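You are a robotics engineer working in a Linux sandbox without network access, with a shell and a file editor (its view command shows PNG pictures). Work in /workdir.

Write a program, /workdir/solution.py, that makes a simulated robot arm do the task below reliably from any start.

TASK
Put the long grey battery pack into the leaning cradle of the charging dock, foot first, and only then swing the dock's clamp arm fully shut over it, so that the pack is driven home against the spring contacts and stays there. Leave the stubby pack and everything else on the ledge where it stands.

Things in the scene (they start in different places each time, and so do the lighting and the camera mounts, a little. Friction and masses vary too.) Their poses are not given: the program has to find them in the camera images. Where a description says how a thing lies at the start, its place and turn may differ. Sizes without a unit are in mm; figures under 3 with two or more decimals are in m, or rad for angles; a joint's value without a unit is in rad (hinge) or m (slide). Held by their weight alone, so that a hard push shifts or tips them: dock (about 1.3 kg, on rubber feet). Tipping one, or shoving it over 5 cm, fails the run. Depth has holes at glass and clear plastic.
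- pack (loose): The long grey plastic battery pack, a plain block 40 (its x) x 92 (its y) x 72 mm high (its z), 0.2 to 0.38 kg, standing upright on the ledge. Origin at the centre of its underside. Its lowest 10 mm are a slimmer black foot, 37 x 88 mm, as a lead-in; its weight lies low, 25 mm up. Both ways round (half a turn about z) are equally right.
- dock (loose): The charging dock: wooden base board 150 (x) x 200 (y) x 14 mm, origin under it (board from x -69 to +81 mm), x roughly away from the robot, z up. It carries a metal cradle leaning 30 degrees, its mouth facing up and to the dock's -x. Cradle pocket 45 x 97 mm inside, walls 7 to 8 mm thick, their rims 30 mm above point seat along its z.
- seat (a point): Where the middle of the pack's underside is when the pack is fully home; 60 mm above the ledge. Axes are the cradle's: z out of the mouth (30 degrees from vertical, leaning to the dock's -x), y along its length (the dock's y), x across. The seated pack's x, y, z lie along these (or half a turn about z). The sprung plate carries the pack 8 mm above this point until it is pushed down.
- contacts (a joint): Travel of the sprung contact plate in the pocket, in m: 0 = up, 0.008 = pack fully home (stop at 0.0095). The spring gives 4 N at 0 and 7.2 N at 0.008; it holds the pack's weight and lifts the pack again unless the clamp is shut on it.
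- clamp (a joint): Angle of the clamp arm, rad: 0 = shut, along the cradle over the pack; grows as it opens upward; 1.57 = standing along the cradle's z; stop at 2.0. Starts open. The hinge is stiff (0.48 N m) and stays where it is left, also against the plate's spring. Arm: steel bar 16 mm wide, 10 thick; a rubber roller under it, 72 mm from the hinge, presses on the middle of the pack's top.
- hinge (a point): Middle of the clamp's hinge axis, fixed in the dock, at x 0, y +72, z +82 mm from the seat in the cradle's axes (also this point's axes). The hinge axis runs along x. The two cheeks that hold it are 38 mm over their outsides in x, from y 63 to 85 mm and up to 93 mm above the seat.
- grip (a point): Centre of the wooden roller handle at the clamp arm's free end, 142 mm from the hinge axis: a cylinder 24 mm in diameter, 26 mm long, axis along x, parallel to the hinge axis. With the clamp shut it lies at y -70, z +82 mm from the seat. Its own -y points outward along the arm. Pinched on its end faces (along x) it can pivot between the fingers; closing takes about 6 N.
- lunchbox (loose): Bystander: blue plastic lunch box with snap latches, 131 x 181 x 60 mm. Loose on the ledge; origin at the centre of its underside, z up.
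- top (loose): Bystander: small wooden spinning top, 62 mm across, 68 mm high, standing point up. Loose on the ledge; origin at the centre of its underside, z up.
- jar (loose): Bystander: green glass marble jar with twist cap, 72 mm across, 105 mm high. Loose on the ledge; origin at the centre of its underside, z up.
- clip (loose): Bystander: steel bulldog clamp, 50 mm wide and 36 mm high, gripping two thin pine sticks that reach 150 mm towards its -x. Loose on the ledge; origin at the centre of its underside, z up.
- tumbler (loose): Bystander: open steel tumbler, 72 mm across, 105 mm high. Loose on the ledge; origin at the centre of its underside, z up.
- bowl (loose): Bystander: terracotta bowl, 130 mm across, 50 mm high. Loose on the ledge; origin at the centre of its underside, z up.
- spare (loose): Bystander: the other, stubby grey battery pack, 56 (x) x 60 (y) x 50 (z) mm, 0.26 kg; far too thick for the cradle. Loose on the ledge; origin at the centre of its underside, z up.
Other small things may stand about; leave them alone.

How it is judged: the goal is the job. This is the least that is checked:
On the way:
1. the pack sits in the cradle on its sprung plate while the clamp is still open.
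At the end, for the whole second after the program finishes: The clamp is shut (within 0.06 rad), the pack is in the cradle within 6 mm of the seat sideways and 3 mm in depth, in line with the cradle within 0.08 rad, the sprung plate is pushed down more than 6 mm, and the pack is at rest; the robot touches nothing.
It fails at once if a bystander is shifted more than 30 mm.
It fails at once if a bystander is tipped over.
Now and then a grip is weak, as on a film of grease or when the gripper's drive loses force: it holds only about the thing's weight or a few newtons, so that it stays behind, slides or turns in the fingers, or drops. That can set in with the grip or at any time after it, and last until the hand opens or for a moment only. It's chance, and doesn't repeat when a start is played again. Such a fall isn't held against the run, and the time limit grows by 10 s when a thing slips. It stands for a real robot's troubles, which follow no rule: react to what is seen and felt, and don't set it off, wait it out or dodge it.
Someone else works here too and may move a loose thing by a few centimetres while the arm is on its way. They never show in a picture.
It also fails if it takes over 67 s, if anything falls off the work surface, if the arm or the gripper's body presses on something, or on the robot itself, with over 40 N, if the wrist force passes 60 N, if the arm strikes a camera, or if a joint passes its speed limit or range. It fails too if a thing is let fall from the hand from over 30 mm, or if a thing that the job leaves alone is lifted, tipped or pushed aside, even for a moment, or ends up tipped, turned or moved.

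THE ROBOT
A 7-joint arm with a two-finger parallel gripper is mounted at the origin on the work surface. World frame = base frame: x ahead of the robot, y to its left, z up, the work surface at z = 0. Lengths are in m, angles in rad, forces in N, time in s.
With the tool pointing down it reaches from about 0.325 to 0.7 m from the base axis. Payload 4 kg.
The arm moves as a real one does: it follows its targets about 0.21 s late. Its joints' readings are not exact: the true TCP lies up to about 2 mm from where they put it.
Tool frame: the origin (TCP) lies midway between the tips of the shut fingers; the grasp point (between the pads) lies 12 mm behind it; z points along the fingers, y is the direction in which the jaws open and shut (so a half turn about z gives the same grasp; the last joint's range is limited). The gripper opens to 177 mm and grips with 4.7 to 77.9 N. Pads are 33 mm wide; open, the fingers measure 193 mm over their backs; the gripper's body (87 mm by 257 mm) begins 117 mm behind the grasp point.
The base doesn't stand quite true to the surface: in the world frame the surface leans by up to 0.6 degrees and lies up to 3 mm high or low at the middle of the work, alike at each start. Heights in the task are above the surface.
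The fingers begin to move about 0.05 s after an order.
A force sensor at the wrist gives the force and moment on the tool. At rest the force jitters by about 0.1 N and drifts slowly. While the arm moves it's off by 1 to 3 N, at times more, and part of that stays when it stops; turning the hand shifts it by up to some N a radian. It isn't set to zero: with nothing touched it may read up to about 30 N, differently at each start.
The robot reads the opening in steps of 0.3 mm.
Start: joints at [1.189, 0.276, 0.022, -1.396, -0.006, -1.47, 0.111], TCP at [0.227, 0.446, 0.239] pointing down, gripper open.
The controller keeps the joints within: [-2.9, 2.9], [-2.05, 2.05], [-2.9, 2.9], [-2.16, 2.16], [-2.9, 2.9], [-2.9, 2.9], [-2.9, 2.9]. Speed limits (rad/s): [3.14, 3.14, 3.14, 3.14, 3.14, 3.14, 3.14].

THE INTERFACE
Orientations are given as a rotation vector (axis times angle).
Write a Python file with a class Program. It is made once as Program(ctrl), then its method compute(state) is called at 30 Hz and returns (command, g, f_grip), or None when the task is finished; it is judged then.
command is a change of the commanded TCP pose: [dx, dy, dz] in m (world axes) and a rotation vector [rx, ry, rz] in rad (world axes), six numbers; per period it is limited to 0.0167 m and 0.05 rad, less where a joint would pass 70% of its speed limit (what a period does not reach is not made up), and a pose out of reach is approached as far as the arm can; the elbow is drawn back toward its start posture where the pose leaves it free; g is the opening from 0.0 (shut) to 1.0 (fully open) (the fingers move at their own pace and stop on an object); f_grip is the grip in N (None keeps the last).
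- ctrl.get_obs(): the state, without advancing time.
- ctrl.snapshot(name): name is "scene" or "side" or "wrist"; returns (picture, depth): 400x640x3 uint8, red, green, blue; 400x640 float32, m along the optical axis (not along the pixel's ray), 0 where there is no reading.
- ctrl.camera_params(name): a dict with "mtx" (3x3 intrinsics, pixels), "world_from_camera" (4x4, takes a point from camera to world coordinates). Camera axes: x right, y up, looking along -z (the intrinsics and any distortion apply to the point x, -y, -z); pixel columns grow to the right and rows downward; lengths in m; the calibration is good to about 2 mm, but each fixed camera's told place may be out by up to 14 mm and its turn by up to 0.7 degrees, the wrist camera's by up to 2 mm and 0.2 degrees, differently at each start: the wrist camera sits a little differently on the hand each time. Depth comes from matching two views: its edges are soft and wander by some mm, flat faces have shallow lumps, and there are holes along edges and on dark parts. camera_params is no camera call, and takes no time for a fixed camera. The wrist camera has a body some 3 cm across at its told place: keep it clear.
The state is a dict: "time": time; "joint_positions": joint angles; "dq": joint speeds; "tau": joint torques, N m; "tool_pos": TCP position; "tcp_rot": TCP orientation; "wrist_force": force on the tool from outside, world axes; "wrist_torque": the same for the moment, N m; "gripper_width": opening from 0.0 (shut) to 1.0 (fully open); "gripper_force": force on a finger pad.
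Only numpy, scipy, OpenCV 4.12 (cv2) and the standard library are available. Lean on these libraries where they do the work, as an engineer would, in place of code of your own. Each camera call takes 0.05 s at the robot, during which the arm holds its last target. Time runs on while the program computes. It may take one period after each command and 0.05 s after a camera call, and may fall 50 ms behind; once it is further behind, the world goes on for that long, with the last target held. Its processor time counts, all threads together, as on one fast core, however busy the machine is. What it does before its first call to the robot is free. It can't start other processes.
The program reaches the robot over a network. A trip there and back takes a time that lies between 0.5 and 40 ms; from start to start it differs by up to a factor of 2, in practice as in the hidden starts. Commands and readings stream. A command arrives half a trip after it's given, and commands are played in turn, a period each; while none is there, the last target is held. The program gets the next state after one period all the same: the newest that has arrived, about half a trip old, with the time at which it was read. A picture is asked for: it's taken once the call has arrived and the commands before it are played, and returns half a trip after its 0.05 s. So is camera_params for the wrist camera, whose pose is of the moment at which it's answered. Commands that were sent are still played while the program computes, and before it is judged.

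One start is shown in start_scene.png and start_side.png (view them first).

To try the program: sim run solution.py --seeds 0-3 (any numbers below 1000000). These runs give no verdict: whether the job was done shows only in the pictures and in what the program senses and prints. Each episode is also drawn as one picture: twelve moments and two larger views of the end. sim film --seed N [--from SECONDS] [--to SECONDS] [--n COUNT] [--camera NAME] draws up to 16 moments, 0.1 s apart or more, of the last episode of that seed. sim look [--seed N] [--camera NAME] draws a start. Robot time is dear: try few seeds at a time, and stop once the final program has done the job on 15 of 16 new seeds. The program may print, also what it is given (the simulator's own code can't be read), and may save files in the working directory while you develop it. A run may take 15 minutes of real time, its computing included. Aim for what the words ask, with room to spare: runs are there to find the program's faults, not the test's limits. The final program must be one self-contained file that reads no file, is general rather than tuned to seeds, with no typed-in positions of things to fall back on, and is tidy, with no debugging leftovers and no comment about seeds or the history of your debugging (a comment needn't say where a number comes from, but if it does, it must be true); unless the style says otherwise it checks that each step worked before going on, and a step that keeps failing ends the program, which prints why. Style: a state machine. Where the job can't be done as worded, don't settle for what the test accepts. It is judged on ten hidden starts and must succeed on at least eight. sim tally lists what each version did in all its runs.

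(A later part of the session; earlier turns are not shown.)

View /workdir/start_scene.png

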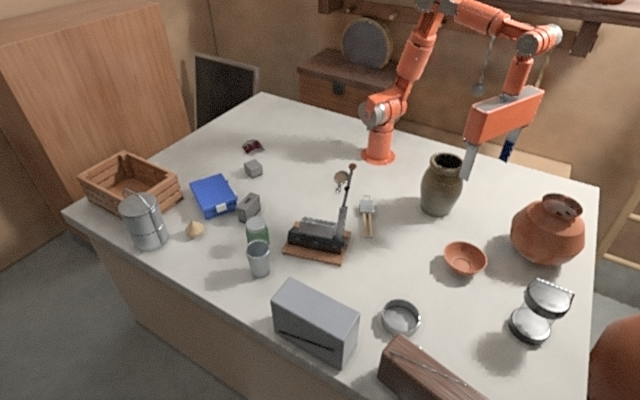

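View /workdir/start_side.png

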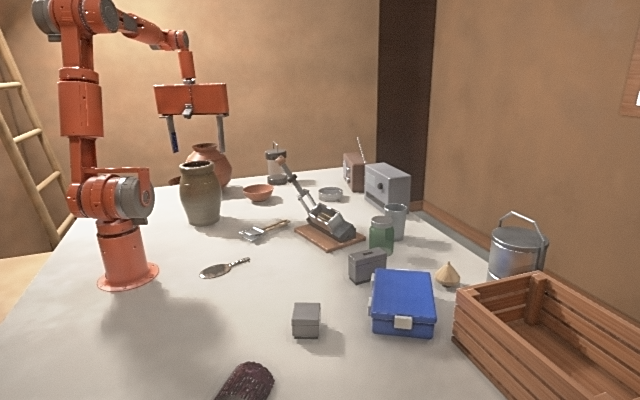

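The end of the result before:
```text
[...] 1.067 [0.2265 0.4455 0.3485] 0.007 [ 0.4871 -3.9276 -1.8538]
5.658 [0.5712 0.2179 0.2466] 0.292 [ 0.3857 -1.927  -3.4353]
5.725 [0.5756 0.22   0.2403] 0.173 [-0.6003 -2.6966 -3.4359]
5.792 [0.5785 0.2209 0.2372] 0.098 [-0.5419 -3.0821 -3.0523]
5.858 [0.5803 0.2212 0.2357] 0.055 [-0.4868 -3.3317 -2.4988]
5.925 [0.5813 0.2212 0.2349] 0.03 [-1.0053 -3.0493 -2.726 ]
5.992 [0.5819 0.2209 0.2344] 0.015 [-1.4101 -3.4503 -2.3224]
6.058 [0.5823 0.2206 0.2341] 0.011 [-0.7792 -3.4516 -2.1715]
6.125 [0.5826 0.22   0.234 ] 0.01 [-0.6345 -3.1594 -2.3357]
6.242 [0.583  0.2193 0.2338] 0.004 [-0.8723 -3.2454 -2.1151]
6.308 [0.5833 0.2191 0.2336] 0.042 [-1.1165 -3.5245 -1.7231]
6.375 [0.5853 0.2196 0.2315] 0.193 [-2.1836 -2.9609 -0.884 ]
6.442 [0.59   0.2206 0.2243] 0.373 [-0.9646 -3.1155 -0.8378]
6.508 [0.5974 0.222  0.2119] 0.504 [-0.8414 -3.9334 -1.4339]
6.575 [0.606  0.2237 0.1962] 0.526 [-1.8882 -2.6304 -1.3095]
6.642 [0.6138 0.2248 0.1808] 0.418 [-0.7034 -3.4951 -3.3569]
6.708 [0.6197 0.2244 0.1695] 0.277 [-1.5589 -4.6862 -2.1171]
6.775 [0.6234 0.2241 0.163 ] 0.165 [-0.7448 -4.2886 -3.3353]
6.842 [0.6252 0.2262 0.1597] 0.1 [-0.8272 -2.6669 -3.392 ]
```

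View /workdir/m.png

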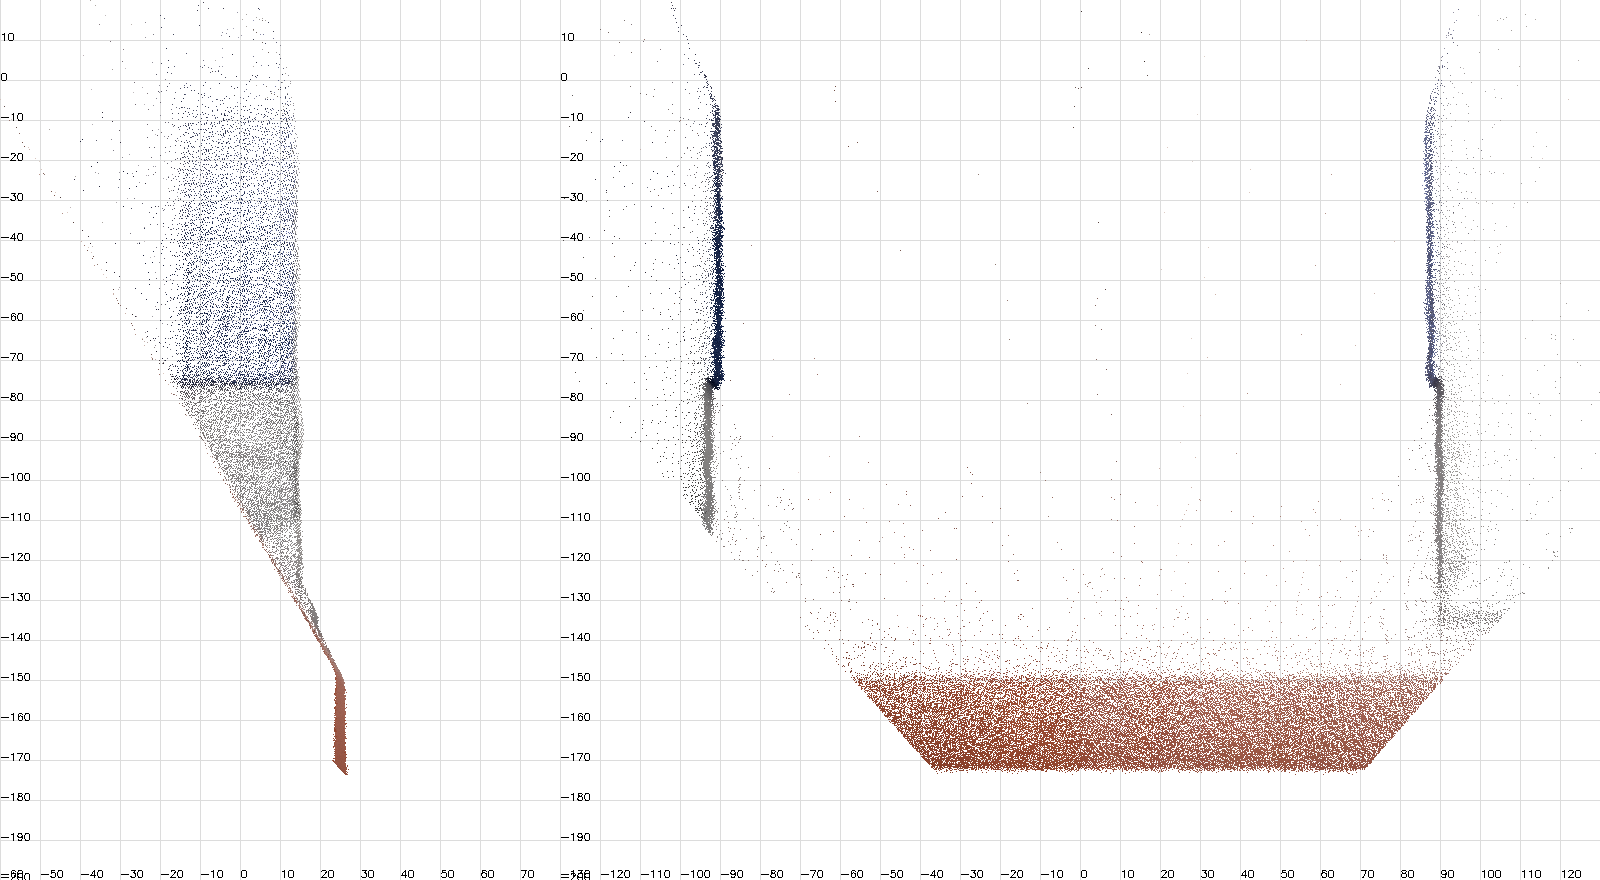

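```bash
cd /workdir; cat > solution.py <<'E'
"""Put the long battery pack into the dock's cradle, then swing the clamp shut over it.

The fixed cameras say roughly where the dock and the pack stand. Everything that needs
precision is measured by fitting box models to the wrist camera's depth, just before it is
touched. Program is a state machine: each state is a generator that yields one command a
period and returns the next state. Poses are 4x4 matrices; units are m, rad and N, except
for the box models, which are written in mm.
"""
from collections import Counter, namedtuple
from itertools import product

import cv2
import numpy as np
from numpy.linalg import inv, norm
from scipy import ndimage
from scipy.optimize import least_squares
from scipy.spatial.transform import Rotation

cv2.setNumThreads(1)

# ------------------------------------------------------------------------------ geometry

UP = np.array([0.0, 0.0, 1.0])


def shift(x=0.0, y=0.0, z=0.0):
    pose = np.eye(4)
    pose[:3, 3] = x, y, z
    return pose


def turn(x=0.0, y=0.0, z=0.0):
    pose = np.eye(4)
    pose[:3, :3] = cv2.Rodrigues(np.array([x, y, z], float))[0]
    return pose


def apply(pose, points):
    return points @ pose[:3, :3].T + pose[:3, 3]


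def placed(pose, position):
    """The same orientation at another position."""
    pose = pose.copy()
    pose[:3, 3] = position
    return pose


def rotvec(pose):
    return Rotation.from_matrix(pose[:3, :3]).as_rotvec()


def tilt_to(direction):
    """Rotation vector of the shortest turn from straight up to a unit direction."""
    axis = np.array([-direction[1], direction[0], 0.0])
    return axis / max(norm(axis), 1e-9) * np.arctan2(norm(axis), direction[2])


def wrap(angle):
    return (angle + np.pi) % (2 * np.pi) - np.pi


def box(low, high, frame=np.eye(4)):
    """A box between two corners in mm, as (box_from_model, half size). A model is a list."""
    low, high = np.array(low) / 1000, np.array(high) / 1000
    return inv(frame @ shift(*(low + high) / 2)), (high - low) / 2


def moved(model, pose):
    back = inv(pose)
    return [(frame @ back, half) for frame, half in model]


def distance(model, pose, points):
    """Signed distance from each point to a model that stands at a pose."""
    nearest = np.full(len(points), np.inf)
    for frame, half in moved(model, pose):
        beyond = np.abs(frame[:3, :3] @ points.T + frame[:3, 3:]) - half[:, None]
        signed = norm(np.maximum(beyond, 0), axis=0) + np.minimum(beyond.max(0), 0)
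        nearest = np.minimum(nearest, signed)
    return nearest


def clearance(model, pose, points):
    return distance(model, pose, points).min(initial=1.0)


def fill(model, spacing):
    """Points that fill a model's boxes."""
    clouds = []
    for frame, half in model:
        axes = [np.linspace(-h, h, int(2 * h / spacing) + 2) for h in half]
        clouds.append(apply(inv(frame), np.stack(np.meshgrid(*axes), -1).reshape(-1, 3)))
    return np.vstack(clouds)


# ---------------------------------------------------------------------- things and robot

# The pack's frame is at its centre. The dock's pose is that of the seat, in cradle axes.
PACK_SIZE = np.array([0.040, 0.092, 0.072])
PACK = [box((-20, -46, -36), (20, 46, 36))]
PACK_CORNERS = fill(PACK, 1.0)
FOOT = shift(z=-0.036)
SEAT = shift(z=0.060) @ turn(y=-np.pi / 6)
DOCK = [
    box((-69, -95, 0), (81, 105, 14), inv(SEAT)),                            # board
    box((-31.5, -90, -40), (31.5, 98, -12)),                                 # bed
    box((-17, -41, -12), (17, 41, 8)),                                       # sprung plate
    box((-30.5, -56, -12), (-22.5, 56, 30)), box((22.5, -56, -12), (30, 56, 30)),  # sides
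    box((-23, -56, -12), (23, -48.5, 30)), box((-23, 48.5, -12), (23, 56, 30)),    # ends
    box((-19, 63, -12), (-11, 85, 93)), box((11, 63, -12), (19, 85, 93)),          # cheeks
]
RIM, PLATE = 0.030, 0.008
HINGE = shift(0, 0.072, 0.082)
ARM_LENGTH, HANDLE_WIDTH = 0.142, 0.026
CLAMP = [box((-8, -135, -5), (8, 0, 5))] + [
    box((-13, -11.8, -3.2), (13, 11.8, 3.2), shift(y=-ARM_LENGTH) @ turn(x=k * np.pi / 6))
    for k in range(6)]

PERIOD = 1 / 30
FULL_OPENING = 0.177
SHOULDER = np.array([0.0, 0.0, 0.234])
WRIST_TO_TCP = 0.389
DOWN = turn(x=np.pi)
ACROSS = turn(z=np.pi / 2) @ DOWN   # fingers along -z, jaws along x, camera on the +y side
SURVEY_HEIGHT = 0.33                # the fingers pass above the open clamp
PACK_GRIP, HANDLE_GRIP = 45.0, 25.0
HANDLE_OPENING = 0.056
HANDLE_DEPTH = 0.016                # from the finger tips to the handle's axis
SHUT_ANGLE = 0.022                  # the plate is then down by more than 6 mm
MAX_VISITS = 6                      # to any one state

Grasp = namedtuple("Grasp", "pose width opening put_down")


def fingers(opening):
    inner = opening * 500
    return [box((-16.5, inner, -135), (16.5, inner + 9, 0)),
            box((-16.5, -inner - 9, -135), (16.5, -inner, 0))]


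HAND_BODY = [box((-44, -129, -240), (44, 129, -129)), box((50, -3, -245), (92, 39, -203))]


def clamp_pose(dock, angle):
    return dock @ HINGE @ turn(x=-angle)


def handle_grasp(dock, angle):
    """The hand on the handle. It keeps one orientation, and the handle pivots in it."""
    centre = (clamp_pose(dock, angle) @ shift(y=-ARM_LENGTH))[:3, 3]
    return placed(dock @ ACROSS, centre) @ shift(z=HANDLE_DEPTH)


def backed(hand, length):
    return hand @ shift(z=-length)


def wrist_bearing(hand):
    wrist = backed(hand, WRIST_TO_TCP)
    return np.arctan2(wrist[1, 3], wrist[0, 3])


def to_coords(hand):
    """Position, tilt and heading, such that straight lines keep the last joint in range."""
    tilt = tilt_to(-hand[:3, 2])
    level = turn(*-tilt) @ hand
    bearing = wrist_bearing(hand)
    heading = bearing + wrap(np.arctan2(level[1, 0], level[0, 0]) - bearing)
    return np.r_[hand[:3, 3], tilt[:2], heading]


def from_coords(coords):
    return shift(*coords[:3]) @ turn(*coords[3:5]) @ turn(z=coords[5]) @ DOWN


def twist(hand):
    """Roughly how far the last joint is from the middle of its range."""
    return to_coords(hand)[5] - wrist_bearing(hand)


def reachable(hand):
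    wrist = backed(hand, WRIST_TO_TCP)[:3, 3] - SHOULDER
    outward = hand[:2, 2] @ wrist[:2] / norm(wrist[:2])
    return (0.37 < norm(wrist) < 0.80 and abs(twist(hand)) < 2.45
            and hand[2, 2] < -0.45 and outward > -0.65)


def overhead(position, height, hand_twist):
    """A pose within reach, pointing down, from which the wrist camera sees a position."""
    bearing = np.arctan2(position[1], position[0])
    reach = np.sqrt(0.77 ** 2 - (height + WRIST_TO_TCP - SHOULDER[2]) ** 2)
    radius = np.clip(norm(position[:2]), 0.35, reach)
    return turn(z=bearing) @ shift(radius, 0, height) @ turn(z=hand_twist) @ DOWN


def trajectory(poses, speed, turn_rate):
    """One pose a period along a path, with its start, corners and end smoothed."""
    coords = np.array([to_coords(pose) for pose in poses])
    legs = np.diff(coords, axis=0)
    spans = np.maximum(norm(legs[:, :3], axis=1) / speed, norm(legs[:, 3:], axis=1) / turn_rate)
    knots = np.r_[0, np.cumsum(spans + 1e-6)] / PERIOD
    ticks = np.arange(-4, np.ceil(knots[-1]) + 6)
    samples = np.column_stack([np.interp(ticks, knots, column) for column in coords.T])
    samples = ndimage.gaussian_filter1d(samples, 3.0, axis=0, mode="nearest", radius=5)
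    return [from_coords(sample) for sample in samples]


def dead_band(value, width):
    return value - np.clip(value, -width, width)


# ---------------------------------------------------------------------------- perception

class View:
    """A picture with a world point for each pixel."""

    def __init__(self, picture, depth, intrinsics, camera):
        self.picture, self.depth = picture, depth
        self.intrinsics, self.camera = intrinsics, camera
        (fx, _, cx), (_, fy, cy), _ = intrinsics
        rows, cols = np.ogrid[:depth.shape[0], :depth.shape[1]]
        local = np.dstack([(cols - cx) / fx * depth, (cy - rows) / fy * depth, -depth])
        self.points = cv2.transform(local, camera[:3])
        self.valid = depth > 0
        # Soft depth edges leave points hanging in the air; `solid` leaves those out.
        step = cv2.morphologyEx(depth, cv2.MORPH_GRADIENT, np.ones((3, 3), np.uint8))
        self.solid = self.valid & (step < 0.03 * depth)

    def hide_hand(self, hand, opening):
        x, y, z = cv2.split(cv2.transform(self.points, inv(hand)[:3]))
        finger = (abs(x) < 0.024) & (abs(abs(y) - opening / 2 - 0.007) < 0.011) & (z < 0.005)
        self.valid &= ~(finger | (z < -0.105))
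        self.solid &= self.valid

    def covers(self, points):
        """Which points lie in space that this view shows."""
        local = apply(inv(self.camera), points) * (1, -1, -1)
        pixels = local @ self.intrinsics[:2].T / np.maximum(local[:, 2:], 1e-3)
        seen = ndimage.map_coordinates(self.depth * self.solid, pixels.T[::-1], order=0)
        return (seen > 0) & (seen > local[:, 2] - 0.005)


def thinned(points, count):
    if len(points) <= count:
        return points
    return points[np.random.default_rng(0).choice(len(points), count, replace=False)]


def heights(surface, points):
    return (points - surface[:3, 3]) @ surface[:3, 2]


def fit_surface(view):
    """A frame on the work surface, under the robot's base."""
    points = view.points[::4, ::4][view.solid[::4, ::4]]
    points = points[(abs(points[:, 2]) < 0.04) & (norm(points[:, :2], axis=1) < 0.95)]
    terms = np.c_[points[:, :2], np.ones(len(points))]
    inliers = abs(points[:, 2] - np.median(points[:, 2])) < 0.01
    for _ in range(6):
        plane = np.linalg.lstsq(terms[inliers], points[inliers, 2], rcond=None)[0]
        errors = points[:, 2] - terms @ plane
        inliers = abs(errors) < 2.5 * errors[inliers].std()
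    return shift(z=plane[2]) @ turn(plane[1], -plane[0])


def height_map(points, corner, cell, shape):
    cells = np.floor((points[:, :2] - corner) / cell).astype(int)
    inside = ((cells >= 0) & (cells < shape)).all(1)
    top = np.full(shape, -1.0)
    np.maximum.at(top, tuple(cells[inside].T), points[inside, 2])
    return top


def match_shape(clouds, model, yaws, count):
    """The best few poses on the surface for a model, by matching height maps."""
    cell, corner, shape = 0.006, np.array([0.0, -0.81]), (145, 270)
    body = fill(model, 0.004)
    size = 2 * int(norm(body[:, :2], axis=1).max() / cell) + 11
    edges = (-0.02, 0.008, 0.025, 0.045, 0.06, 0.085, 0.115, 0.3)
    bands = list(zip(edges, edges[1:]))
    maps = np.array([height_map(cloud, corner, cell, shape) for cloud in clouds])
    layers = [((maps > low) & (maps <= high)).sum(0).astype(np.float32) for low, high in bands]
    scores = np.zeros((len(yaws), *shape))
    for score, yaw in zip(scores, yaws):
        top = height_map(apply(turn(z=yaw), body), -size * cell / 2, cell, (size, size))
        gap = ndimage.distance_transform_edt(top < 0)
        for layer, (low, high) in zip(layers, bands):
            agrees = (top > low - 0.006) & (top < high + 0.006)
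            kernel = np.where(agrees, 1.0, -0.5) * (top >= 0)
            kernel -= (low > 0.02) * 0.5 * ((gap > 2) & (gap < 5))
            score += cv2.filter2D(layer, -1, kernel, borderType=cv2.BORDER_CONSTANT)
    best = scores.max(0)
    peaks = np.argwhere((best == ndimage.maximum_filter(best, size)) & (best > 10))
    peaks = sorted(peaks, key=lambda peak: -best[tuple(peak)])[:count]
    return [shift(*corner + (peak + 0.5) * cell) @ turn(z=yaws[scores[:, peak[0], peak[1]].argmax()])
            for peak in peaks]


def fit(model, pose, points, free=range(6), gates=(0.012, 0.004)):
    """Refine a pose so that the points lie on the model.

    `free` picks from the model's own x, y, z and the turns about them. Each round uses the
    points within one gate of the model; what the points leave open stays as it was.
    """
    free = list(free)

    def change(values):
        full = np.zeros(6)
        full[free] = values
        return shift(*full[:3]) @ turn(*full[3:] / 0.05)

    def errors(values, start, near):
        return np.r_[distance(model, start @ change(values), near), 0.3 * values]

    for gate in gates:
        near = points[abs(distance(model, pose, points)) < gate]
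        near = thinned(near, 3000 if gate < 0.005 else 700)
        result = least_squares(errors, np.zeros(len(free)), args=(pose, near), loss="cauchy",
                               f_scale=gate / 3, x_scale=gate, ftol=1e-4, max_nfev=15)
        pose = pose @ change(result.x)
    return pose


def agreement(model, pose, points, within):
    """The share of the points near a model that lie on it."""
    gaps = abs(distance(model, pose, points))
    return (gaps < 0.003).sum() / max((gaps < within).sum(), 200)


def locate_dock(view, surface, guess, pack=None):
    """The dock's pose within some centimetres of a guess, or None."""
    points = view.points[view.valid]
    points = points[(norm(points - guess[:3, 3], axis=1) < 0.19) & (heights(surface, points) > 0.007)]
    points = thinned(points, 8000)
    if pack is not None:
        points = points[distance(PACK, pack, points) > 0.005]
    model = moved(DOCK, SEAT)
    base = inv(surface) @ guess @ inv(SEAT)
    base = surface @ shift(*base[:2, 3]) @ turn(z=rotvec(base)[2])
    for offset in ((0, 0), (0, 0.03), (0, -0.03), (0.03, 0), (-0.03, 0)):
        pose = fit(model, base @ shift(*offset), points, (0, 1, 5), (0.04, 0.012))
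        pose = fit(model, pose, points, (0, 1, 2, 5), (0.004,))
        if agreement(model, pose, points, 0.02) > 0.8:
            return pose @ SEAT
    return None


def measure_clamp(view, dock):
    """The clamp's angle, or None if its arm isn't seen."""
    points = apply(inv(dock @ HINGE), view.points[view.solid])
    radii = norm(points[:, 1:], axis=1)
    angles = np.arctan2(points[:, 2], -points[:, 1])
    points = points[(abs(points[:, 0]) < 0.006) & (radii > 0.088) & (radii < 0.158)
                    & (angles > -0.1) & (angles < 2.2)]
    sample = thinned(points, 200)
    trials = np.arange(0, 2.05, 0.04)
    support = [(abs(distance(CLAMP, turn(x=-angle), sample)) < 0.004).sum() for angle in trials]
    if max(support) < 25:
        return None
    # Start with the arm behind the points, so that they settle on its near side.
    rough = trials[np.argmax(support)]
    side = np.sign((inv(clamp_pose(dock, rough)) @ view.camera)[2, 3])
    near = points[abs(distance(CLAMP, turn(x=-rough), points)) < 0.015]
    middle = np.median(np.arctan2(near[:, 2], -near[:, 1]))
    return -rotvec(fit(CLAMP, turn(x=-(middle - 0.07 * side)), near, (3,)))[0]


def flat_faces(view, mask):
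    """Flat rectangular patches, as (frame with z towards the camera, size along x and y)."""
    smooth = cv2.GaussianBlur(view.points.astype(np.float32), (5, 5), 1.5)
    normals = np.cross(cv2.Sobel(smooth, -1, 0, 1), cv2.Sobel(smooth, -1, 1, 0))
    normals /= norm(normals, axis=2, keepdims=True) + 1e-12
    flat = mask & (norm(cv2.blur(normals, (3, 3)), axis=2) > 0.975)
    labels, _ = ndimage.label(ndimage.binary_opening(flat))
    for label, window in enumerate(ndimage.find_objects(labels), 1):
        window = tuple(slice(max(s.start - 25, 0), s.stop + 25) for s in window)
        patch, points = labels[window] == label, view.points[window]
        if patch.sum() < 80:
            continue
        votes = thinned(normals[window][patch], 150)
        patch &= normals[window] @ votes[(votes @ votes.T > 0.95).sum(1).argmax()] > 0.9
        for _ in range(3):
            centre = points[patch].mean(0)
            normal = np.linalg.eigh(np.cov(points[patch].T))[1][:, 0]
            parts, _ = ndimage.label(mask[window] & (abs((points - centre) @ normal) < 0.0035))
            if np.count_nonzero(parts[patch]) < 20:
                break
            patch = parts == np.bincount(parts[patch])[1:].argmax() + 1
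        else:
            normal *= np.sign(normal @ (view.camera[:3, 3] - centre))
            frame = shift(*centre) @ turn(*tilt_to(normal))
            outline = apply(inv(frame), points[patch])[:, :2].astype(np.float32)
            middle, size, angle = cv2.minAreaRect(outline)
            if cv2.contourArea(cv2.convexHull(outline)) > 0.84 * np.prod(size):
                yield frame @ shift(*middle) @ turn(z=np.radians(angle)), np.array(size)


def locate_pack(view, surface, dock, near):
    """The pack's pose, however it lies, from a face of the right size; or None."""
    above = heights(surface, view.points)
    mask = view.valid & (above > 0.008) & (above < 0.19)
    mask &= norm(view.points[..., :2] - near[:2], axis=2) < 0.3
    mask[mask] = distance(DOCK, dock, view.points[mask]) > 0.003
    points = view.points[mask]
    found = []
    for face, size in flat_faces(view, mask):
        for first, second in ((0, 1), (1, 0), (1, 2), (2, 1), (0, 2), (2, 0)):
            misfit = abs(size - PACK_SIZE[[first, second]]).max()
            axes = np.eye(4)
            axes[:2, :3] = np.eye(3)[[first, second]]
            axes[2, :3] = np.cross(axes[0, :3], axes[1, :3])
            pose = face @ shift(z=-PACK_SIZE[3 - first - second] / 2) @ axes
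            lowest = heights(surface, apply(pose, PACK_CORNERS)).min()
            at_dock = norm(pose[:2, 3] - dock[:2, 3]) < 0.15
            if misfit < 0.009 and -0.008 < lowest < (0.11 if at_dock else 0.065):
                found.append((misfit + 0.03 * abs(lowest), pose))
    for _, pose in sorted(found, key=lambda entry: entry[0]):
        close = points[norm(points - pose[:3, 3], axis=1) < 0.08]
        pose = fit(PACK, pose, close, gates=(0.004,))
        if agreement(PACK, pose, close, 0.01) > 0.75:
            return with_foot_at_bottom(view, surface, pose)
    return None


def with_foot_at_bottom(view, surface, pack):
    """Turn the pack's frame over if the black foot is at its +z end."""
    points, grey = view.points[view.solid], view.picture[view.solid].mean(1)
    on_pack = abs(distance(PACK, pack, points)) < 0.004
    along = apply(inv(pack), points[on_pack])[:, 2]
    ends = [grey[on_pack][sign * along > 0.028] for sign in (1, -1)]
    if abs(pack[2, 2]) < 0.75 and min(map(len, ends)) > 10:
        over = np.median(ends[0]) < np.median(ends[1])
    else:
        backdrop = np.median(grey[abs(heights(surface, points)) < 0.005])
        black_on_top = np.percentile(grey[on_pack], 70) < 0.3 * backdrop
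        over = (pack[2, 2] > 0) == black_on_top
    return pack @ DOWN if over else pack


def locate_held_pack(view, hand, held, width):
    """The pack's pose in the hand, starting from how it was held before; or None."""
    points = apply(inv(hand), view.points[view.valid])
    points = points[(abs(points[:, 1]) < width / 2 + 0.004) & (abs(points[:, 0]) < 0.09)
                    & (points[:, 2] < 0.03)]
    points = thinned(points, 5000)
    if len(points) < 500:
        return None
    for swung in (0, 0.4, -0.4):
        slid = fit(moved(PACK, held), turn(y=swung), points, (0, 2, 4), (0.05, 0.012))
        pose = fit(moved(PACK, held), slid, points, (0, 2, 4), (0.004,)) @ held
        if agreement(PACK, pose, points, 0.05) > 0.8:
            return pose
    return None


def in_cradle(dock, pack, highest):
    """Whether the pack stands foot first in the pocket, no higher than given over the seat."""
    foot = inv(dock) @ pack @ FOOT
    return (norm(foot[:2, 3]) < 0.009 and -0.005 < foot[2, 3] < highest
            and foot[2, 2] > np.cos(0.2) and abs(foot[1, 1]) > np.cos(0.12))


# ------------------------------------------------------------------------------ planning

def best_opening(hand, width, obstacles):
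    """The opening that leaves most room around a grasp, as (room, opening)."""
    body = clearance(HAND_BODY, hand, obstacles) - 0.005
    near = obstacles[norm(obstacles - hand[:3, 3], axis=1) < 0.17]
    return max((min(gap, body, clearance(fingers(width + 2 * gap), hand, near)), width + 2 * gap)
               for gap in (0.012, 0.008, 0.005))


def plan_grasp(pack, obstacles):
    """A grasp across the pack from its top, with which it can be inserted; or None."""
    options = []
    for flip, along, tips in product((0, np.pi), (0, -0.015, 0.015), (0.034, 0.044, 0.054)):
        hand = pack @ FOOT @ turn(z=flip) @ shift(0, along, tips) @ ACROSS
        if reachable(hand) and hand[2, 2] < -0.7:
            room, opening = best_opening(hand, PACK_SIZE[0], obstacles)
            merit = room - 0.3 * abs(along) - 0.4 * tips - 0.001 * abs(twist(hand) - 0.7)
            if room > 0.003:
                options.append((merit, Grasp(hand, PACK_SIZE[0], opening, None)))
    return max(options, key=lambda option: option[0])[1] if options else None


def resting(surface, pack, spot, yaw):
    """The pack set squarely on its lowest face at a spot, turned about the vertical."""
    axis = abs(pack[2, :3]).argmax()
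    level = turn(*-tilt_to(pack[:3, axis] * np.sign(pack[2, axis]))) @ placed(pack, 0)
    return surface @ shift(*spot[:2], PACK_SIZE[axis] / 2) @ turn(z=yaw) @ level


def free_spots(near, obstacles):
    """The roomiest few places on the surface around a position."""
    spots = np.array(list(product(np.arange(-0.15, 0.16, 0.05), repeat=2))) + near[:2]
    spots = spots[abs(norm(spots, axis=1) - 0.52) < 0.12]
    merits = [norm(obstacles[:, :2] - spot, axis=1).min(initial=0.13) - 0.1 * norm(spot - near[:2])
              for spot in spots]
    return spots[np.argsort(merits)[::-1][:3]]


def plan_righting(pack, obstacles, surface, spots):
    """A grasp and a put-down that give a fallen pack a quarter turn towards upright.

    Where there is no room or reach for that, the pack is first laid down somewhere better.
    """
    picks = []
    for axis, sign, lean in product((0, 1), (1, -1), np.radians((45, -45, 30, -30, 60, -60, 0))):
        jaw = sign * pack[:3, axis]
        if abs(jaw[2]) > 0.6:
            continue
        side = np.cross(UP, jaw) / norm(jaw[:2])
        hand = pack.copy()
        hand[:3, :3] = np.column_stack([side, jaw, np.cross(side, jaw)])
        hand = hand @ turn(y=lean)
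        room, opening = best_opening(hand, PACK_SIZE[axis], obstacles)
        if room < 0.003 or not (reachable(hand) and reachable(backed(hand, 0.07))):
            continue
        grasp = Grasp(hand, PACK_SIZE[axis], opening, None)
        picks.append((10 + abs(lean) - 100 * room, grasp, pack))
        turned = turn(*-np.sign(lean) * np.pi / 2 * jaw) @ pack
        if turned[2, 2] > pack[2, 2] + 0.2:
            picks.append((abs(abs(lean) - np.pi / 4) - 100 * room, grasp, turned))
    for _, grasp, turned in sorted(picks, key=lambda pick: pick[0]):
        options = []
        for spot, yaw in product(spots, np.arange(12) * np.pi / 6):
            rest = resting(surface, turned, spot, yaw)
            hand = rest @ inv(pack) @ grasp.pose
            model = HAND_BODY + fingers(grasp.opening) + moved(PACK, inv(hand) @ rest)
            if (reachable(hand) and reachable(backed(hand, 0.08))
                    and clearance(model, hand, obstacles) > 0.015):
                # A lying pack is easiest to right when its top points across the arm.
                radial = abs(rest[:2, 2] @ spot) / norm(spot)
                effort = abs(twist(hand) - twist(grasp.pose)) + abs(twist(hand) - 0.7)
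                options.append((effort + 10 * radial, rest))
        if options:
            return grasp._replace(put_down=min(options, key=lambda option: option[0])[1])
    return None


def plan_route(start, goal, model, obstacles, margin):
    """Up, across and down, no higher than it takes to pass the obstacles with a margin."""
    first, last = to_coords(start), to_coords(goal)
    margin = min(margin, clearance(model, goal, obstacles) - 0.003)
    for level in np.arange(min(first[2], last[2], SURVEY_HEIGHT), SURVEY_HEIGHT + 0.04, 0.015):
        first[2], last[2] = max(first[2], level), max(last[2], level)
        if all(clearance(model, from_coords(coords), obstacles) > margin
               for coords in np.linspace(first, last, 16)):
            break
    return from_coords(first), from_coords(last), goal


# ------------------------------------------------------------------------- state machine

class Failure(Exception):
    """The job can't go on."""


class Program:
    def __init__(self, ctrl):
        self.ctrl = ctrl
        self.state = self.hand = self.target = None
        self.opening, self.grip = FULL_OPENING, PACK_GRIP
        self.force, self.force_zero = np.zeros(3), np.zeros(3)
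        self.intrinsics = self.mount = self.surface = None
        self.obstacles = np.empty((0, 3))
        self.dock = self.clamp = self.pack = self.home = None
        self.grasp = self.held = None
        self.places_to_look = []
        self.nudge = np.zeros(2)
        self.trouble = ""
        self.machine = self.run()

    def compute(self, state):
        self.state = state
        self.hand = shift(*state["tool_pos"]) @ turn(*state["tcp_rot"])
        self.force += 0.6 * (state["wrist_force"] - self.force)
        return next(self.machine, None)

    def run(self):
        visits = Counter()
        step = self.survey
        try:
            while step is not None:
                visits[step] += 1
                if visits[step] > MAX_VISITS:
                    raise Failure(f"it keeps failing: {self.trouble}")
                step = yield from step()
            print("Done: the pack is home and the clamp is shut.")
        except Failure as failure:
            print(f"Stopped in {step.__name__}: {failure}.")

    def retry(self, step, trouble):
        self.trouble = trouble
        print(f"{self.state['time']:.1f} s: {trouble}; going on with {step.__name__}.")
        return step

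    # Motion and touch.

    @property
    def width(self):
        return self.state["gripper_width"] * FULL_OPENING

    def zero_force(self):
        self.force_zero = self.force.copy()

    def load(self, frame):
        """The force on the tool since it was zeroed, in a frame's axes."""
        return (self.force - self.force_zero) @ frame[:3, :3]

    def bumped(self):
        return self.load(self.hand)[2] < -8

    def pack_lost(self):
        return self.width < self.grasp.width - 0.008

    def command(self, target):
        step = np.r_[target[:3, 3] - self.target[:3, 3], rotvec(target @ inv(self.target))]
        step /= max(1, norm(step[:3]) / 0.0165, norm(step[3:]) / 0.049)
        self.target = placed(turn(*step[3:]) @ self.target, self.target[:3, 3] + step[:3])
        return step, self.opening / FULL_OPENING, self.grip

    def wait(self, seconds, until=lambda: False):
        for _ in range(round(seconds / PERIOD)):
            if until():
                return
            yield self.command(self.target)

    def settle(self):
        """Wait for the arm to stand, and count further commands from where it then is."""
        yield from self.wait(0.25)
        yield from self.wait(1.0, lambda: abs(self.state["dq"]).max() < 0.015)
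        self.target = self.hand

    def move(self, *poses, speed=0.35, turn_rate=1.2, stop=lambda: False):
        """Pass through poses and settle. Returns False if `stop` cut the move short."""
        for _ in range(3):
            for pose in trajectory((self.target, *poses), speed, turn_rate):
                if stop():
                    yield self.command(self.hand)
                    yield from self.settle()
                    return False
                yield self.command(pose)
            yield from self.settle()
            # The controller drops what a period doesn't reach, so make that up.
            poses = poses[-1:]
            error = inv(self.hand) @ poses[0]
            if norm(error[:3, 3]) < 0.005 and norm(rotvec(error)) < 0.02:
                break
        return True

    def travel(self, goal):
        route = plan_route(self.hand, goal, HAND_BODY + fingers(self.opening), self.obstacles, 0.03)
        yield from self.move(*route)

    def carry(self, pack_goal):
        """Take the held pack to a pose. Returns whether it is still in the hand."""
        model = HAND_BODY + fingers(self.width) + moved(PACK, self.held)
        route = plan_route(self.hand, pack_goal @ inv(self.held), model, self.obstacles, 0.04)
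        yield from self.move(*route, speed=0.28, turn_rate=1.0, stop=self.pack_lost)
        return not self.pack_lost()

    def close_on(self, width, grip):
        """Shut the fingers. Returns whether they stopped on something of that width."""
        self.opening, self.grip = 0.0, grip
        yield from self.wait(1.5, lambda: self.width < width + 0.002)
        yield from self.wait(0.3)
        return abs(self.width - width) < 0.004

    def open_to(self, opening):
        self.opening = opening
        yield from self.wait(1.5, lambda: abs(self.width - opening) < 0.003)
        yield from self.wait(0.1)

    # Sight.

    def calibrate_wrist_camera(self):
        """Find the camera on the hand, and centre it sideways by the open finger pads."""
        params = self.ctrl.camera_params("wrist")
        self.intrinsics, self.mount = params["mtx"], inv(self.hand) @ params["world_from_camera"]
        view = View(*self.ctrl.snapshot("wrist"), self.intrinsics, self.mount)
        x, y, z = view.points[view.solid].T
        pads = [y[(abs(x) < 0.01) & (abs(z + 0.04) < 0.025) & (abs(y - side * self.width / 2) < 0.008)]
                for side in (1, -1)]
        if min(map(len, pads)) > 100:
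            self.mount = shift(y=-np.mean([np.median(pad) for pad in pads])) @ self.mount

    def fixed_clouds(self):
        """What the fixed cameras see, with heights counted from the surface."""
        clouds = []
        for name in ("scene", "side"):
            params = self.ctrl.camera_params(name)
            view = View(*self.ctrl.snapshot(name), params["mtx"], params["world_from_camera"])
            cloud = apply(inv(fit_surface(view)), view.points[view.solid])
            clouds.append(cloud[abs(cloud[:, 2] - 0.08) < 0.1])
        return clouds

    def look(self):
        view = View(*self.ctrl.snapshot("wrist"), self.intrinsics, self.hand @ self.mount)
        view.hide_hand(self.hand, self.width)
        return view

    def remember(self, view):
        """Replace the obstacles in the part of the scene that a view shows."""
        points = view.points[::2, ::2][view.solid[::2, ::2]]
        points = points[(heights(self.surface, points) > 0.008) & (norm(points[:, :2], axis=1) < 0.9)]
        points = np.vstack([points, self.obstacles[~view.covers(self.obstacles)]])
        voxels = np.floor(points / 0.006) @ (1e6, 1e3, 1)
        self.obstacles = points[np.unique(voxels, return_index=True)[1]]

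    def others(self):
        """The obstacles without the pack itself."""
        return self.obstacles[distance(PACK, self.pack, self.obstacles) > 0.007]

    def see_loose_pack(self, near):
        view = self.look()
        self.remember(view)
        pack = locate_pack(view, self.surface, self.dock, near)
        if pack is not None:
            level = resting(self.surface, inv(self.surface) @ pack, pack[:3, 3], 0)
            self.pack = placed(level, pack[:3, 3]) if norm(rotvec(inv(level) @ pack)) < 0.06 else pack
        return pack is not None

    def see_held_pack(self, view):
        """Update the pack's pose in the hand. Returns how far it has slipped, or None."""
        held = None if self.pack_lost() else locate_held_pack(view, self.hand, self.held, self.width)
        if held is None:
            return None
        slip = norm(apply(held, PACK_CORNERS) - apply(self.held, PACK_CORNERS), axis=1).max()
        self.held, self.pack = held, self.hand @ held
        return slip

    def see_dock(self, view):
        """Update the dock's pose. Returns how far it is from where it was thought to be."""
        for _ in range(3):
            dock = locate_dock(view, self.surface, self.dock, self.pack)
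            if dock is not None:
                offset, self.dock = norm(dock[:3, 3] - self.dock[:3, 3]), dock
                return offset
            view = self.look()
        raise Failure("the wrist camera can't make out the dock")

    def see_loaded_dock(self):
        """Update the dock, the clamp and the pack. Returns whether the pack is in the cradle."""
        view = self.look()
        relative = inv(self.dock) @ self.pack
        self.see_dock(view)
        self.clamp = measure_clamp(view, self.dock)
        points = apply(inv(self.dock), view.points[view.valid])
        points = points[(abs(points - (0, 0, 0.07)) < (0.04, 0.056, 0.035)).all(1)]
        if self.clamp is not None:
            points = points[distance(CLAMP, clamp_pose(np.eye(4), self.clamp), points) > 0.004]
        relative = fit(PACK, relative, points, gates=(0.02, 0.004))
        self.pack = self.dock @ relative
        return (agreement(PACK, relative, points, 0.02) > 0.6
                and in_cradle(self.dock, self.pack, PLATE + 0.005))

    # States.

    def survey(self):
        """Find the dock and the pack roughly, then look at the dock from above."""
        self.target = self.hand
        self.calibrate_wrist_camera()
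        clouds = self.fixed_clouds()
        docks = match_shape(clouds, moved(DOCK, SEAT), np.radians(np.arange(-64, 65, 8)), 1)
        if not docks:
            return self.retry(self.survey, "the dock isn't in sight")
        packs = match_shape(clouds, moved(PACK, inv(FOOT)), np.radians(np.arange(0, 180, 15)), 3)
        self.places_to_look = [pack[:3, 3] for pack in packs]
        self.dock = docks[0] @ SEAT
        raised = placed(self.hand, (*self.hand[:2, 3], SURVEY_HEIGHT))
        yield from self.move(raised, overhead(apply(docks[0], np.array([-0.04, -0.08, 0])), SURVEY_HEIGHT, 0))
        view = self.look()
        self.surface = fit_surface(view)
        self.see_dock(view)
        self.remember(view)
        self.clamp = measure_clamp(view, self.dock)
        if self.clamp is not None and self.clamp < 1.5:
            raise Failure("the clamp isn't open far enough to let the hand in")
        return self.find_pack

    def find_pack(self):
        """Look from above at the next place where the pack may be."""
        if not self.places_to_look:
            clouds, yaws = self.fixed_clouds(), np.radians(np.arange(0, 180, 15))
            for lying in (np.eye(4), turn(y=np.pi / 2), turn(x=np.pi / 2)):
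                model = moved(PACK, resting(np.eye(4), lying, (0, 0), 0))
                self.places_to_look += [pack[:3, 3] for pack in match_shape(clouds, model, yaws, 1)]
        if not self.places_to_look:
            raise Failure("the pack isn't in sight")
        place = self.places_to_look.pop(0)
        self.opening = FULL_OPENING
        yield from self.travel(overhead(place, 0.21, 0.7))
        if not self.see_loose_pack(place):
            return self.retry(self.find_pack, "the pack isn't where it was looked for")
        if self.home is None:
            self.home = self.pack[:3, 3]
        return self.approach_pack

    def lost_pack(self, trouble):
        self.places_to_look = [self.hand[:3, 3]]
        return self.retry(self.find_pack, trouble)

    def approach_pack(self):
        """Choose a grasp, stop just short of it, and make sure the pack is still there."""
        if in_cradle(self.dock, self.pack, PLATE + 0.005):
            return self.check_seated
        others = self.others()
        self.grasp = plan_grasp(self.pack, others) or plan_righting(
            self.pack, others, self.surface, free_spots(self.home, others))
        if self.grasp is None:
            raise Failure("the pack can't be gripped without touching something else")
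        self.opening = self.grasp.opening + 0.03
        yield from self.travel(backed(self.grasp.pose, 0.07))
        before = self.pack
        if not self.see_loose_pack(before[:3, 3]):
            return self.lost_pack("the pack has gone")
        if self.pack[:3, 0] @ before[:3, 0] < 0:
            self.pack = self.pack @ turn(z=np.pi)
        hand = self.pack @ inv(before) @ self.grasp.pose
        change = inv(self.grasp.pose) @ hand
        room, opening = best_opening(hand, self.grasp.width, self.others())
        if norm(change[:3, 3]) > 0.008 or norm(rotvec(change)) > 0.12 or room < 0.003:
            return self.retry(self.approach_pack, "the pack or a neighbour has moved")
        self.grasp = self.grasp._replace(pose=hand, opening=opening)
        return self.grip_pack

    def grip_pack(self):
        self.opening = self.grasp.opening
        self.zero_force()
        arrived = yield from self.move(backed(self.grasp.pose, 0.055), self.grasp.pose,
                                       speed=0.07, stop=self.bumped)
        if arrived and (yield from self.close_on(self.grasp.width, PACK_GRIP)):
            self.held = inv(self.grasp.pose) @ self.pack
            self.obstacles = self.others()
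            return self.lift_pack
        return self.retry(self.let_go, "the fingers didn't close on the pack")

    def lift_pack(self):
        """Lift a little, and check that the pack comes along."""
        start = self.hand
        yield from self.move(shift(z=0.02) @ start, speed=0.1)
        slip = self.see_held_pack(self.look())
        if slip is not None and slip < 0.007:
            return self.carry_to_dock if self.grasp.put_down is None else self.put_down
        if not self.pack_lost():
            self.zero_force()
            yield from self.move(start, speed=0.03, stop=self.bumped)
        return self.retry(self.let_go, "the pack slipped as it was lifted")

    def put_down(self):
        """Stand the held pack on the surface, to be gripped afresh."""
        rest = self.grasp.put_down
        carried = yield from self.carry(shift(z=0.025) @ rest)
        if not carried:
            return self.lost_pack("the pack fell from the hand")
        self.see_held_pack(self.look())
        self.zero_force()
        hand = rest @ inv(self.held)
        yield from self.move(shift(z=0.012) @ hand, shift(z=-0.004) @ hand, speed=0.025,
                             stop=lambda: self.load(self.surface)[2] > 4)
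        return self.let_go

    def let_go(self):
        place = self.hand[:3, 3]
        yield from self.open_to(self.grasp.opening)
        yield from self.move(backed(self.hand, 0.07), speed=0.2)
        yield from self.open_to(self.grasp.opening + 0.03)
        if self.see_loose_pack(place):
            return self.approach_pack
        return self.lost_pack("the pack isn't under the hand")

    def carry_to_dock(self):
        """Stop short of the cradle, where the camera sees past the pack into the pocket."""
        if self.held[0, 1] < 0:
            self.held = self.held @ turn(z=np.pi)
        carried = yield from self.carry(self.dock @ shift(0, -0.08, RIM + 0.04) @ inv(FOOT))
        if not carried:
            return self.lost_pack("the pack fell from the hand")
        view = self.look()
        if self.see_held_pack(view) is None or self.held[2, 2] > -np.cos(0.2):
            return self.bad_hold()
        self.see_dock(view)
        return self.align_pack

    def bad_hold(self):
        if self.pack_lost():
            return self.lost_pack("the pack fell from the hand")
        spot = free_spots(self.home, self.obstacles)[0]
        self.grasp = self.grasp._replace(put_down=resting(self.surface, self.dock, spot, 0))
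        return self.retry(self.put_down, "the pack has turned in the fingers")

    def align_pack(self):
        """Hold the foot just over the mouth, and check that nothing has moved meanwhile."""
        hand = self.dock @ shift(z=RIM + 0.012) @ inv(FOOT) @ inv(self.held)
        self.zero_force()
        yield from self.move(backed(hand, 0.02), hand, speed=0.15,
                             stop=lambda: self.pack_lost() or norm(self.load(self.dock)) > 8)
        view = self.look()
        if self.see_held_pack(view) is None or self.held[2, 2] > -np.cos(0.2):
            return self.bad_hold()
        unobstructed = self.dock
        if self.see_dock(view) > 0.004:
            return self.retry(self.carry_to_dock, "the dock has moved")
        self.dock = unobstructed
        if norm((inv(self.dock) @ self.pack @ FOOT)[:2, 3]) > 0.006:
            yield from self.move(backed(self.hand, 0.02))
            return self.retry(self.align_pack, "the pack isn't over the pocket")
        return self.insert_pack

    def insert_pack(self):
        """Lower the pack onto the sprung plate, giving way to the walls."""
        hand_from_foot = self.held @ FOOT
        foot = (inv(self.dock) @ self.hand @ hand_from_foot)[:3, 3]
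        aim, order = self.nudge.copy(), foot.copy()
        self.zero_force()
        for _ in range(round(4 / PERIOD)):
            foot = (inv(self.dock) @ self.hand @ hand_from_foot)[:3, 3]
            load = self.load(self.dock)
            if foot[2] < PLATE or load[2] > 9 or self.pack_lost():
                break
            give = np.clip(dead_band(load[:2], 1.5) * 6e-5, -3e-4, 3e-4)
            aim += give
            order[:2] += give + 0.08 * (aim - foot[:2])
            order[2] = max(order[2] - 0.022 * PERIOD, PLATE - 0.004)
            yield self.command(self.dock @ shift(*order) @ inv(hand_from_foot))
        if foot[2] < PLATE + 0.004 or self.pack_lost():
            return self.release_pack
        self.nudge = np.clip(aim + 0.0015 * load[:2] / max(norm(load[:2]), 1), -0.003, 0.003)
        yield self.command(self.hand)
        yield from self.move(backed(self.hand, RIM + 0.025 - foot[2]), speed=0.1)
        self.see_held_pack(self.look())
        return self.retry(self.carry_to_dock, "the pack caught on the cradle")

    def release_pack(self):
        self.pack = self.dock @ shift(z=PLATE) @ inv(FOOT)
        yield from self.open_to(PACK_SIZE[0] + 0.03)
        return self.check_seated

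    def check_seated(self):
        """Draw back to over the handle, and check that the pack sits on the plate."""
        goal = backed(handle_grasp(self.dock, np.pi / 2 if self.clamp is None else self.clamp), 0.05)
        rise = (inv(self.dock) @ goal)[2, 3] - (inv(self.dock) @ self.hand)[2, 3]
        yield from self.move(shift(*self.dock[:3, 2] * max(rise, 0)) @ self.hand, goal, speed=0.25)
        if not self.see_loaded_dock():
            self.places_to_look = [apply(self.dock, np.array([0, -0.05, 0.05]))]
            return self.retry(self.find_pack, "the pack doesn't sit in the cradle")
        if self.clamp is None:
            return self.retry(self.check_seated, "the clamp's arm isn't in sight")
        if norm((inv(self.hand) @ handle_grasp(self.dock, self.clamp))[:2, 3]) > 0.015:
            return self.retry(self.check_seated, "the handle isn't under the hand")
        return self.grip_handle

    def grip_handle(self):
        hand = handle_grasp(self.dock, self.clamp)
        self.opening = HANDLE_OPENING
        self.zero_force()
        arrived = yield from self.move(backed(hand, 0.035), hand, speed=0.07, stop=self.bumped)
        self.zero_force()
        if arrived and (yield from self.close_on(HANDLE_WIDTH, HANDLE_GRIP)):
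            return self.swing_clamp
        return self.retry(self.check_shut, "the fingers didn't close on the handle")

    def swing_clamp(self):
        """Lead the handle round the hinge, giving way sideways, until it meets the stop."""
        angle, rate, give = self.clamp, 0.0, np.zeros(3)
        while angle > -0.08:
            handle = (inv(self.dock @ HINGE) @ backed(self.hand, HANDLE_DEPTH))[:3, 3]
            reached = np.arctan2(handle[2], -handle[1])
            load = self.load(clamp_pose(self.dock, reached))
            if self.width < HANDLE_WIDTH - 0.005 or norm(load) > 25:
                yield self.command(self.hand)
                return self.retry(self.check_shut, "the handle slipped or jammed")
            if reached < 0.06 and load[2] > 13:
                break
            rate = min(rate + 2 * PERIOD, np.clip(2 * (angle - 0.08), 0.1, 0.7))
            angle -= rate * PERIOD
            give[:2] = np.clip(give[:2] + dead_band(load[:2], 2.5) * 4e-5, -0.005, 0.005)
            offset = clamp_pose(self.dock, angle)[:3, :3] @ give
            yield self.command(shift(*offset) @ handle_grasp(self.dock, angle))
        return self.check_shut

    def check_shut(self):
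        """Let go, draw back, and check by sight that the clamp holds the pack home."""
        yield from self.open_to(HANDLE_OPENING)
        yield from self.move(backed(self.hand, 0.06), speed=0.2)
        if not self.see_loaded_dock() and not self.see_loaded_dock():
            raise Failure("the pack no longer sits in the cradle")
        if self.clamp is None:
            return self.retry(self.check_seated, "the clamp's arm isn't in sight")
        if self.clamp > SHUT_ANGLE or not in_cradle(self.dock, self.pack, 0.0025):
            return self.retry(self.check_seated, f"the pack isn't home (clamp at {self.clamp:.3f} rad)")
        return None
E
cat > dbg_tail.py <<'E'

import pickle, time as _t
np.set_printoptions(precision=4,suppress=True,linewidth=170)
_P=Program; _ag=agreement; _AG=[]
def agreement(*a):
    r=_ag(*a); _AG.append(round(float(r),2)); return r
def _f(T): return None if T is None else np.r_[T[:3,3]*1e3,np.degrees(rotvec(T))].round(1)
class Program(_P):
    def __init__(s,c):
        s.V=[];s.Q=[];s.cur='';s.key=None
        for n in 'survey find_pack approach_pack grip_pack lift_pack put_down let_go carry_to_dock align_pack insert_pack release_pack check_seated grip_handle swing_clamp check_shut'.split():
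            setattr(s,n,s.wrapst(n,getattr(s,n)))
        super().__init__(c)
    def wrapst(s,n,f):
        def g():
            s.cur=n; s.t0=s.state['time']; r=yield from f()
            x=''
            if n in('survey','carry_to_dock','check_seated','check_shut'): x+=f' dock {_f(s.dock@inv(SEAT))} clamp {s.clamp and round(s.clamp,3)}'
            if n in('find_pack','approach_pack','let_go'): x+=f' pack {_f(s.pack)} {s.grasp and s.grasp.opening}'
            if n in('lift_pack','align_pack','put_down'): x+=f' held {_f(s.held)[:3]} {s.held[0,2]:.3f} w {s.width:.4f}'
            if n in('check_seated','check_shut'): x+=f' foot {_f(inv(s.dock)@s.pack@FOOT)}'
            if n in('insert_pack','swing_clamp','grip_handle','grip_pack'): x+=f' load {s.load(s.hand if n=="grip_pack" else s.dock).round(1)} w {s.width:.4f}'
            if n=='insert_pack': x+=f' bodyclear {clearance(HAND_BODY[:1],s.hand,s.obstacles):.3f} cam {clearance(HAND_BODY[1:],s.hand,s.obstacles):.3f}'
            if VERB or n in('check_shut','insert_pack'): print(f"{s.state['time']:.1f} {n}{x} {_AG}")
            _AG.clear()
            return r
        g.__name__=n; return g
    def see_dock(s,v):
        b=s.dock;r=super().see_dock(v); _AG.append(str(_f(inv(b)@s.dock)[[0,1,2,5]])); return r
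    def look(s):
        v=super().look(); s.V.append(dict(n=s.cur,t=s.state['time'],im=v.picture,d=v.depth,K=v.intrinsics,cam=v.camera,hand=s.hand,w=s.width,dock=s.dock,pack=s.pack,held=s.held,surface=s.surface,obs=s.obstacles,home=s.home)); return v
    def inject(s,r): return r
    def compute(s,st):
        if s.key is None: s.key=int(abs(st['wrist_force'][0])*1e5); print('KEY',s.key)
        r=super().compute(st)
        s.Q.append(dict(st,n=s.cur,hand=s.hand,target=s.target,fz=s.force_zero,dock=s.dock))
        if r is None or (st['time']>64 and len(s.Q)%60==0):
            q=np.array([a['joint_positions'] for a in s.Q]); print('qmax',abs(q).max(0).round(2))
            pickle.dump((s.V,s.Q),open(f'd/r_{s.key}.pkl','wb'))
        return r and s.inject(r)
E
cat > go.sh <<'E'
#!/bin/bash
# usage: go.sh seeds verbose [extra file]
(cat solution.py; echo "VERB=${2:-1}"; cat dbg_tail.py $3) > dbg.py
sim run dbg.py --seeds $1 > out.txt 2>&1
awk '/^seed [0-9]+:/{s=$2; gsub(":","",s)} /KEY/{system("mv d/r_"$2".pkl d/r"s".pkl 2>/dev/null")}' out.txt
grep -v -e KEY -e printed: out.txt | sed 's/(forces smoothed.*limit)//'
E
chmod +x go.sh; ./go.sh 0-1
```

```text
seed 0: ran (31.62 s, 0.65 s of it while the program computed)
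  peaks : {'wrist_N': 24.61, 'joint_speed': 0.38}
    4.3 survey dock [617.9   7.8  -0.1  -0.2   0.4 -16.6] clamp 1.591 [0.89, '[ 6.5  7.4 -3.9 -0.4]']
    7.0 find_pack pack [ 390.5 -363.4   39.6    0.5    0.4  153.7] None [0.96]
    9.7 approach_pack pack [ 391.2 -368.    39.6    0.5    0.4  154.6] 0.064 [0.97]
    11.9 grip_pack load [-0.2  1.2 -2.7] w 0.0399 []
    12.7 lift_pack held [ 0.2  0.  -1.9] 0.005 w 0.0399 [0.98]
    15.8 carry_to_dock dock [620.2   4.   -0.4  -0.2   0.4 -16.7] clamp 1.591 [0.99, 0.93, '[ 2.7 -3.  -1.9 -0. ]']
    18.1 align_pack held [ 0.1  0.  -2. ] 0.006 w 0.0399 [0.94, 0.86, '[ 1.   1.2 -0.2  0.4]']
    20.0 insert_pack load [-0.2 -0.3  3.6] w 0.0399 bodyclear 0.026 cam 0.051 []
    20.3 release_pack []
    22.2 check_seated dock [619.6   2.9  -0.5  -0.2   0.4 -16.3] clamp 1.606 foot [-2.9 -0.3  8.7  1.1 -1.6  0.9] [0.85, '[-0.2 -1.2 -0.   0.3]', 0.92]
    24.1 grip_handle load [ 0.7 -0.7  0.2] w 0.0258 []
    28.8 swing_clamp load [ 2.8  2.1 17.6] w 0.0258 []
    30.2 check_shut dock [617.9  -3.2  -0.3  -0.2   0.4 -15.8] clamp 0.007 foot [-3.5  6.9  0.5 -0.2  0.1  0.4] [0.85, '[ 0.2 -6.3  0.2  0.4]', 0.89]
    Done: the pack is home and the clamp is shut.
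    qmax [1.19 0.5  0.3  2.09 0.54 1.78 1.76]
seed 1: stopped at 77.00 s: out of time (77.0 s, 0.98 s of it while the program computed)
  peaks : {'wrist_N': 11.1, 'joint_speed': 0.36}
    3.9 survey dock [674.  238.7  -1.   -0.3   0.5  15.7] clamp 1.872 [0.88, '[-9.  11.1  4.  -0.2]']
    7.0 find_pack pack [ 458.5 -316.8   39.4   -0.1    0.6   54.5] None [0.96]
    9.3 approach_pack pack [ 459.4 -314.7   39.2   -0.1    0.6   54.5] 0.064 [0.98]
    12.1 grip_pack load [0.1 0.2 3.1] w 0.0399 []
    12.9 lift_pack held [ 1.1  0.  -2.9] 0.000 w 0.0399 [0.99]
    17.6 carry_to_dock dock [677.7 236.4  -1.7  -0.3   0.5  15.6] clamp 1.872 [0.98, 0.94, '[ 2.3 -3.2 -2.  -0. ]']
    19.9 s: the pack has turned in the fingers; going on with put_down.
    19.9 align_pack held [ 1.1  0.  -3. ] -0.000 w 0.0399 [0.62, 0.62, 0.63]
    26.6 put_down held [ 1.2  0.  -2.9] 0.000 w 0.0399 [0.98]
    28.3 let_go pack [ 459.  -367.    39.5   -0.3    0.5   15.5] 0.064 [0.98]
    32.6 approach_pack pack [ 458.3 -361.7   39.6   -0.3    0.5   15.3] 0.064 [0.98]
    35.9 grip_pack load [ 0.1  0.2 -0.2] w 0.0399 []
    39.0 s: the pack slipped as it was lifted; going on with let_go.
    39.0 lift_pack held [-0.3  0.  18.7] 0.002 w 0.0399 [0.98]
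    40.8 let_go pack [ 458.4 -361.2   39.5   -0.3    0.5   16.2] 0.064 [0.97]
    41.5 approach_pack pack [ 458.1 -361.4   39.5   -0.3    0.5   15.1] 0.064 [0.98]
    43.8 grip_pack load [-0.   0.1 -0. ] w 0.0399 []
    44.6 lift_pack held [ 0.6 -0.  -1.7] 0.003 w 0.0399 [0.99]
    50.0 carry_to_dock dock [677.9 236.3  -1.6  -0.3   0.5  15.8] clamp 1.872 [0.99, 0.93, '[ 0.2 -0.1  0.   0.1]']
    52.4 s: the pack has turned in the fingers; going on with put_down.
    52.4 align_pack held [ 0.5 -0.  -1.7] 0.003 w 0.0399 [0.61, 0.61, 0.62]
    59.0 put_down held [ 0.7 -0.  -1.7] 0.001 w 0.0399 [0.99]
    60.7 let_go pack [ 458.5 -367.3   39.5   -0.3    0.5   15.7] 0.064 [0.97]
    65.1 approach_pack pack [ 458.1 -361.9   39.6   -0.3    0.5   16.7] 0.064 [0.98]
    qmax [1.19 0.63 0.37 1.81 0.23 1.86 2.46]
    qmax [1.19 0.63 0.37 1.81 0.23 1.86 2.46]
    68.3 grip_pack load [-0.2  0.2 -0.1] w 0.0399 []
    qmax [1.19 0.63 0.37 1.81 0.23 1.86 2.46]
    70.1 lift_pack held [ 0.1 -0.  -1.8] 0.003 w 0.0399 [0.99]
    qmax [1.19 0.63 0.37 1.81 0.23 1.86 2.46]
    qmax [1.19 0.63 0.37 1.81 0.23 1.86 2.46]
    75.5 carry_to_dock dock [677.8 236.5  -1.6  -0.3   0.5  15.8] clamp 1.872 [0.99, 0.94, '[-0.1  0.2 -0.   0. ]']
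    qmax [1.19 0.63 0.37 1.81 0.23 1.86 2.46]
seed 0 drawn, picture: /workdir/pics/film_29_0.png
seed 1 drawn, picture: /workdir/pics/film_29_1.png
2 run
```

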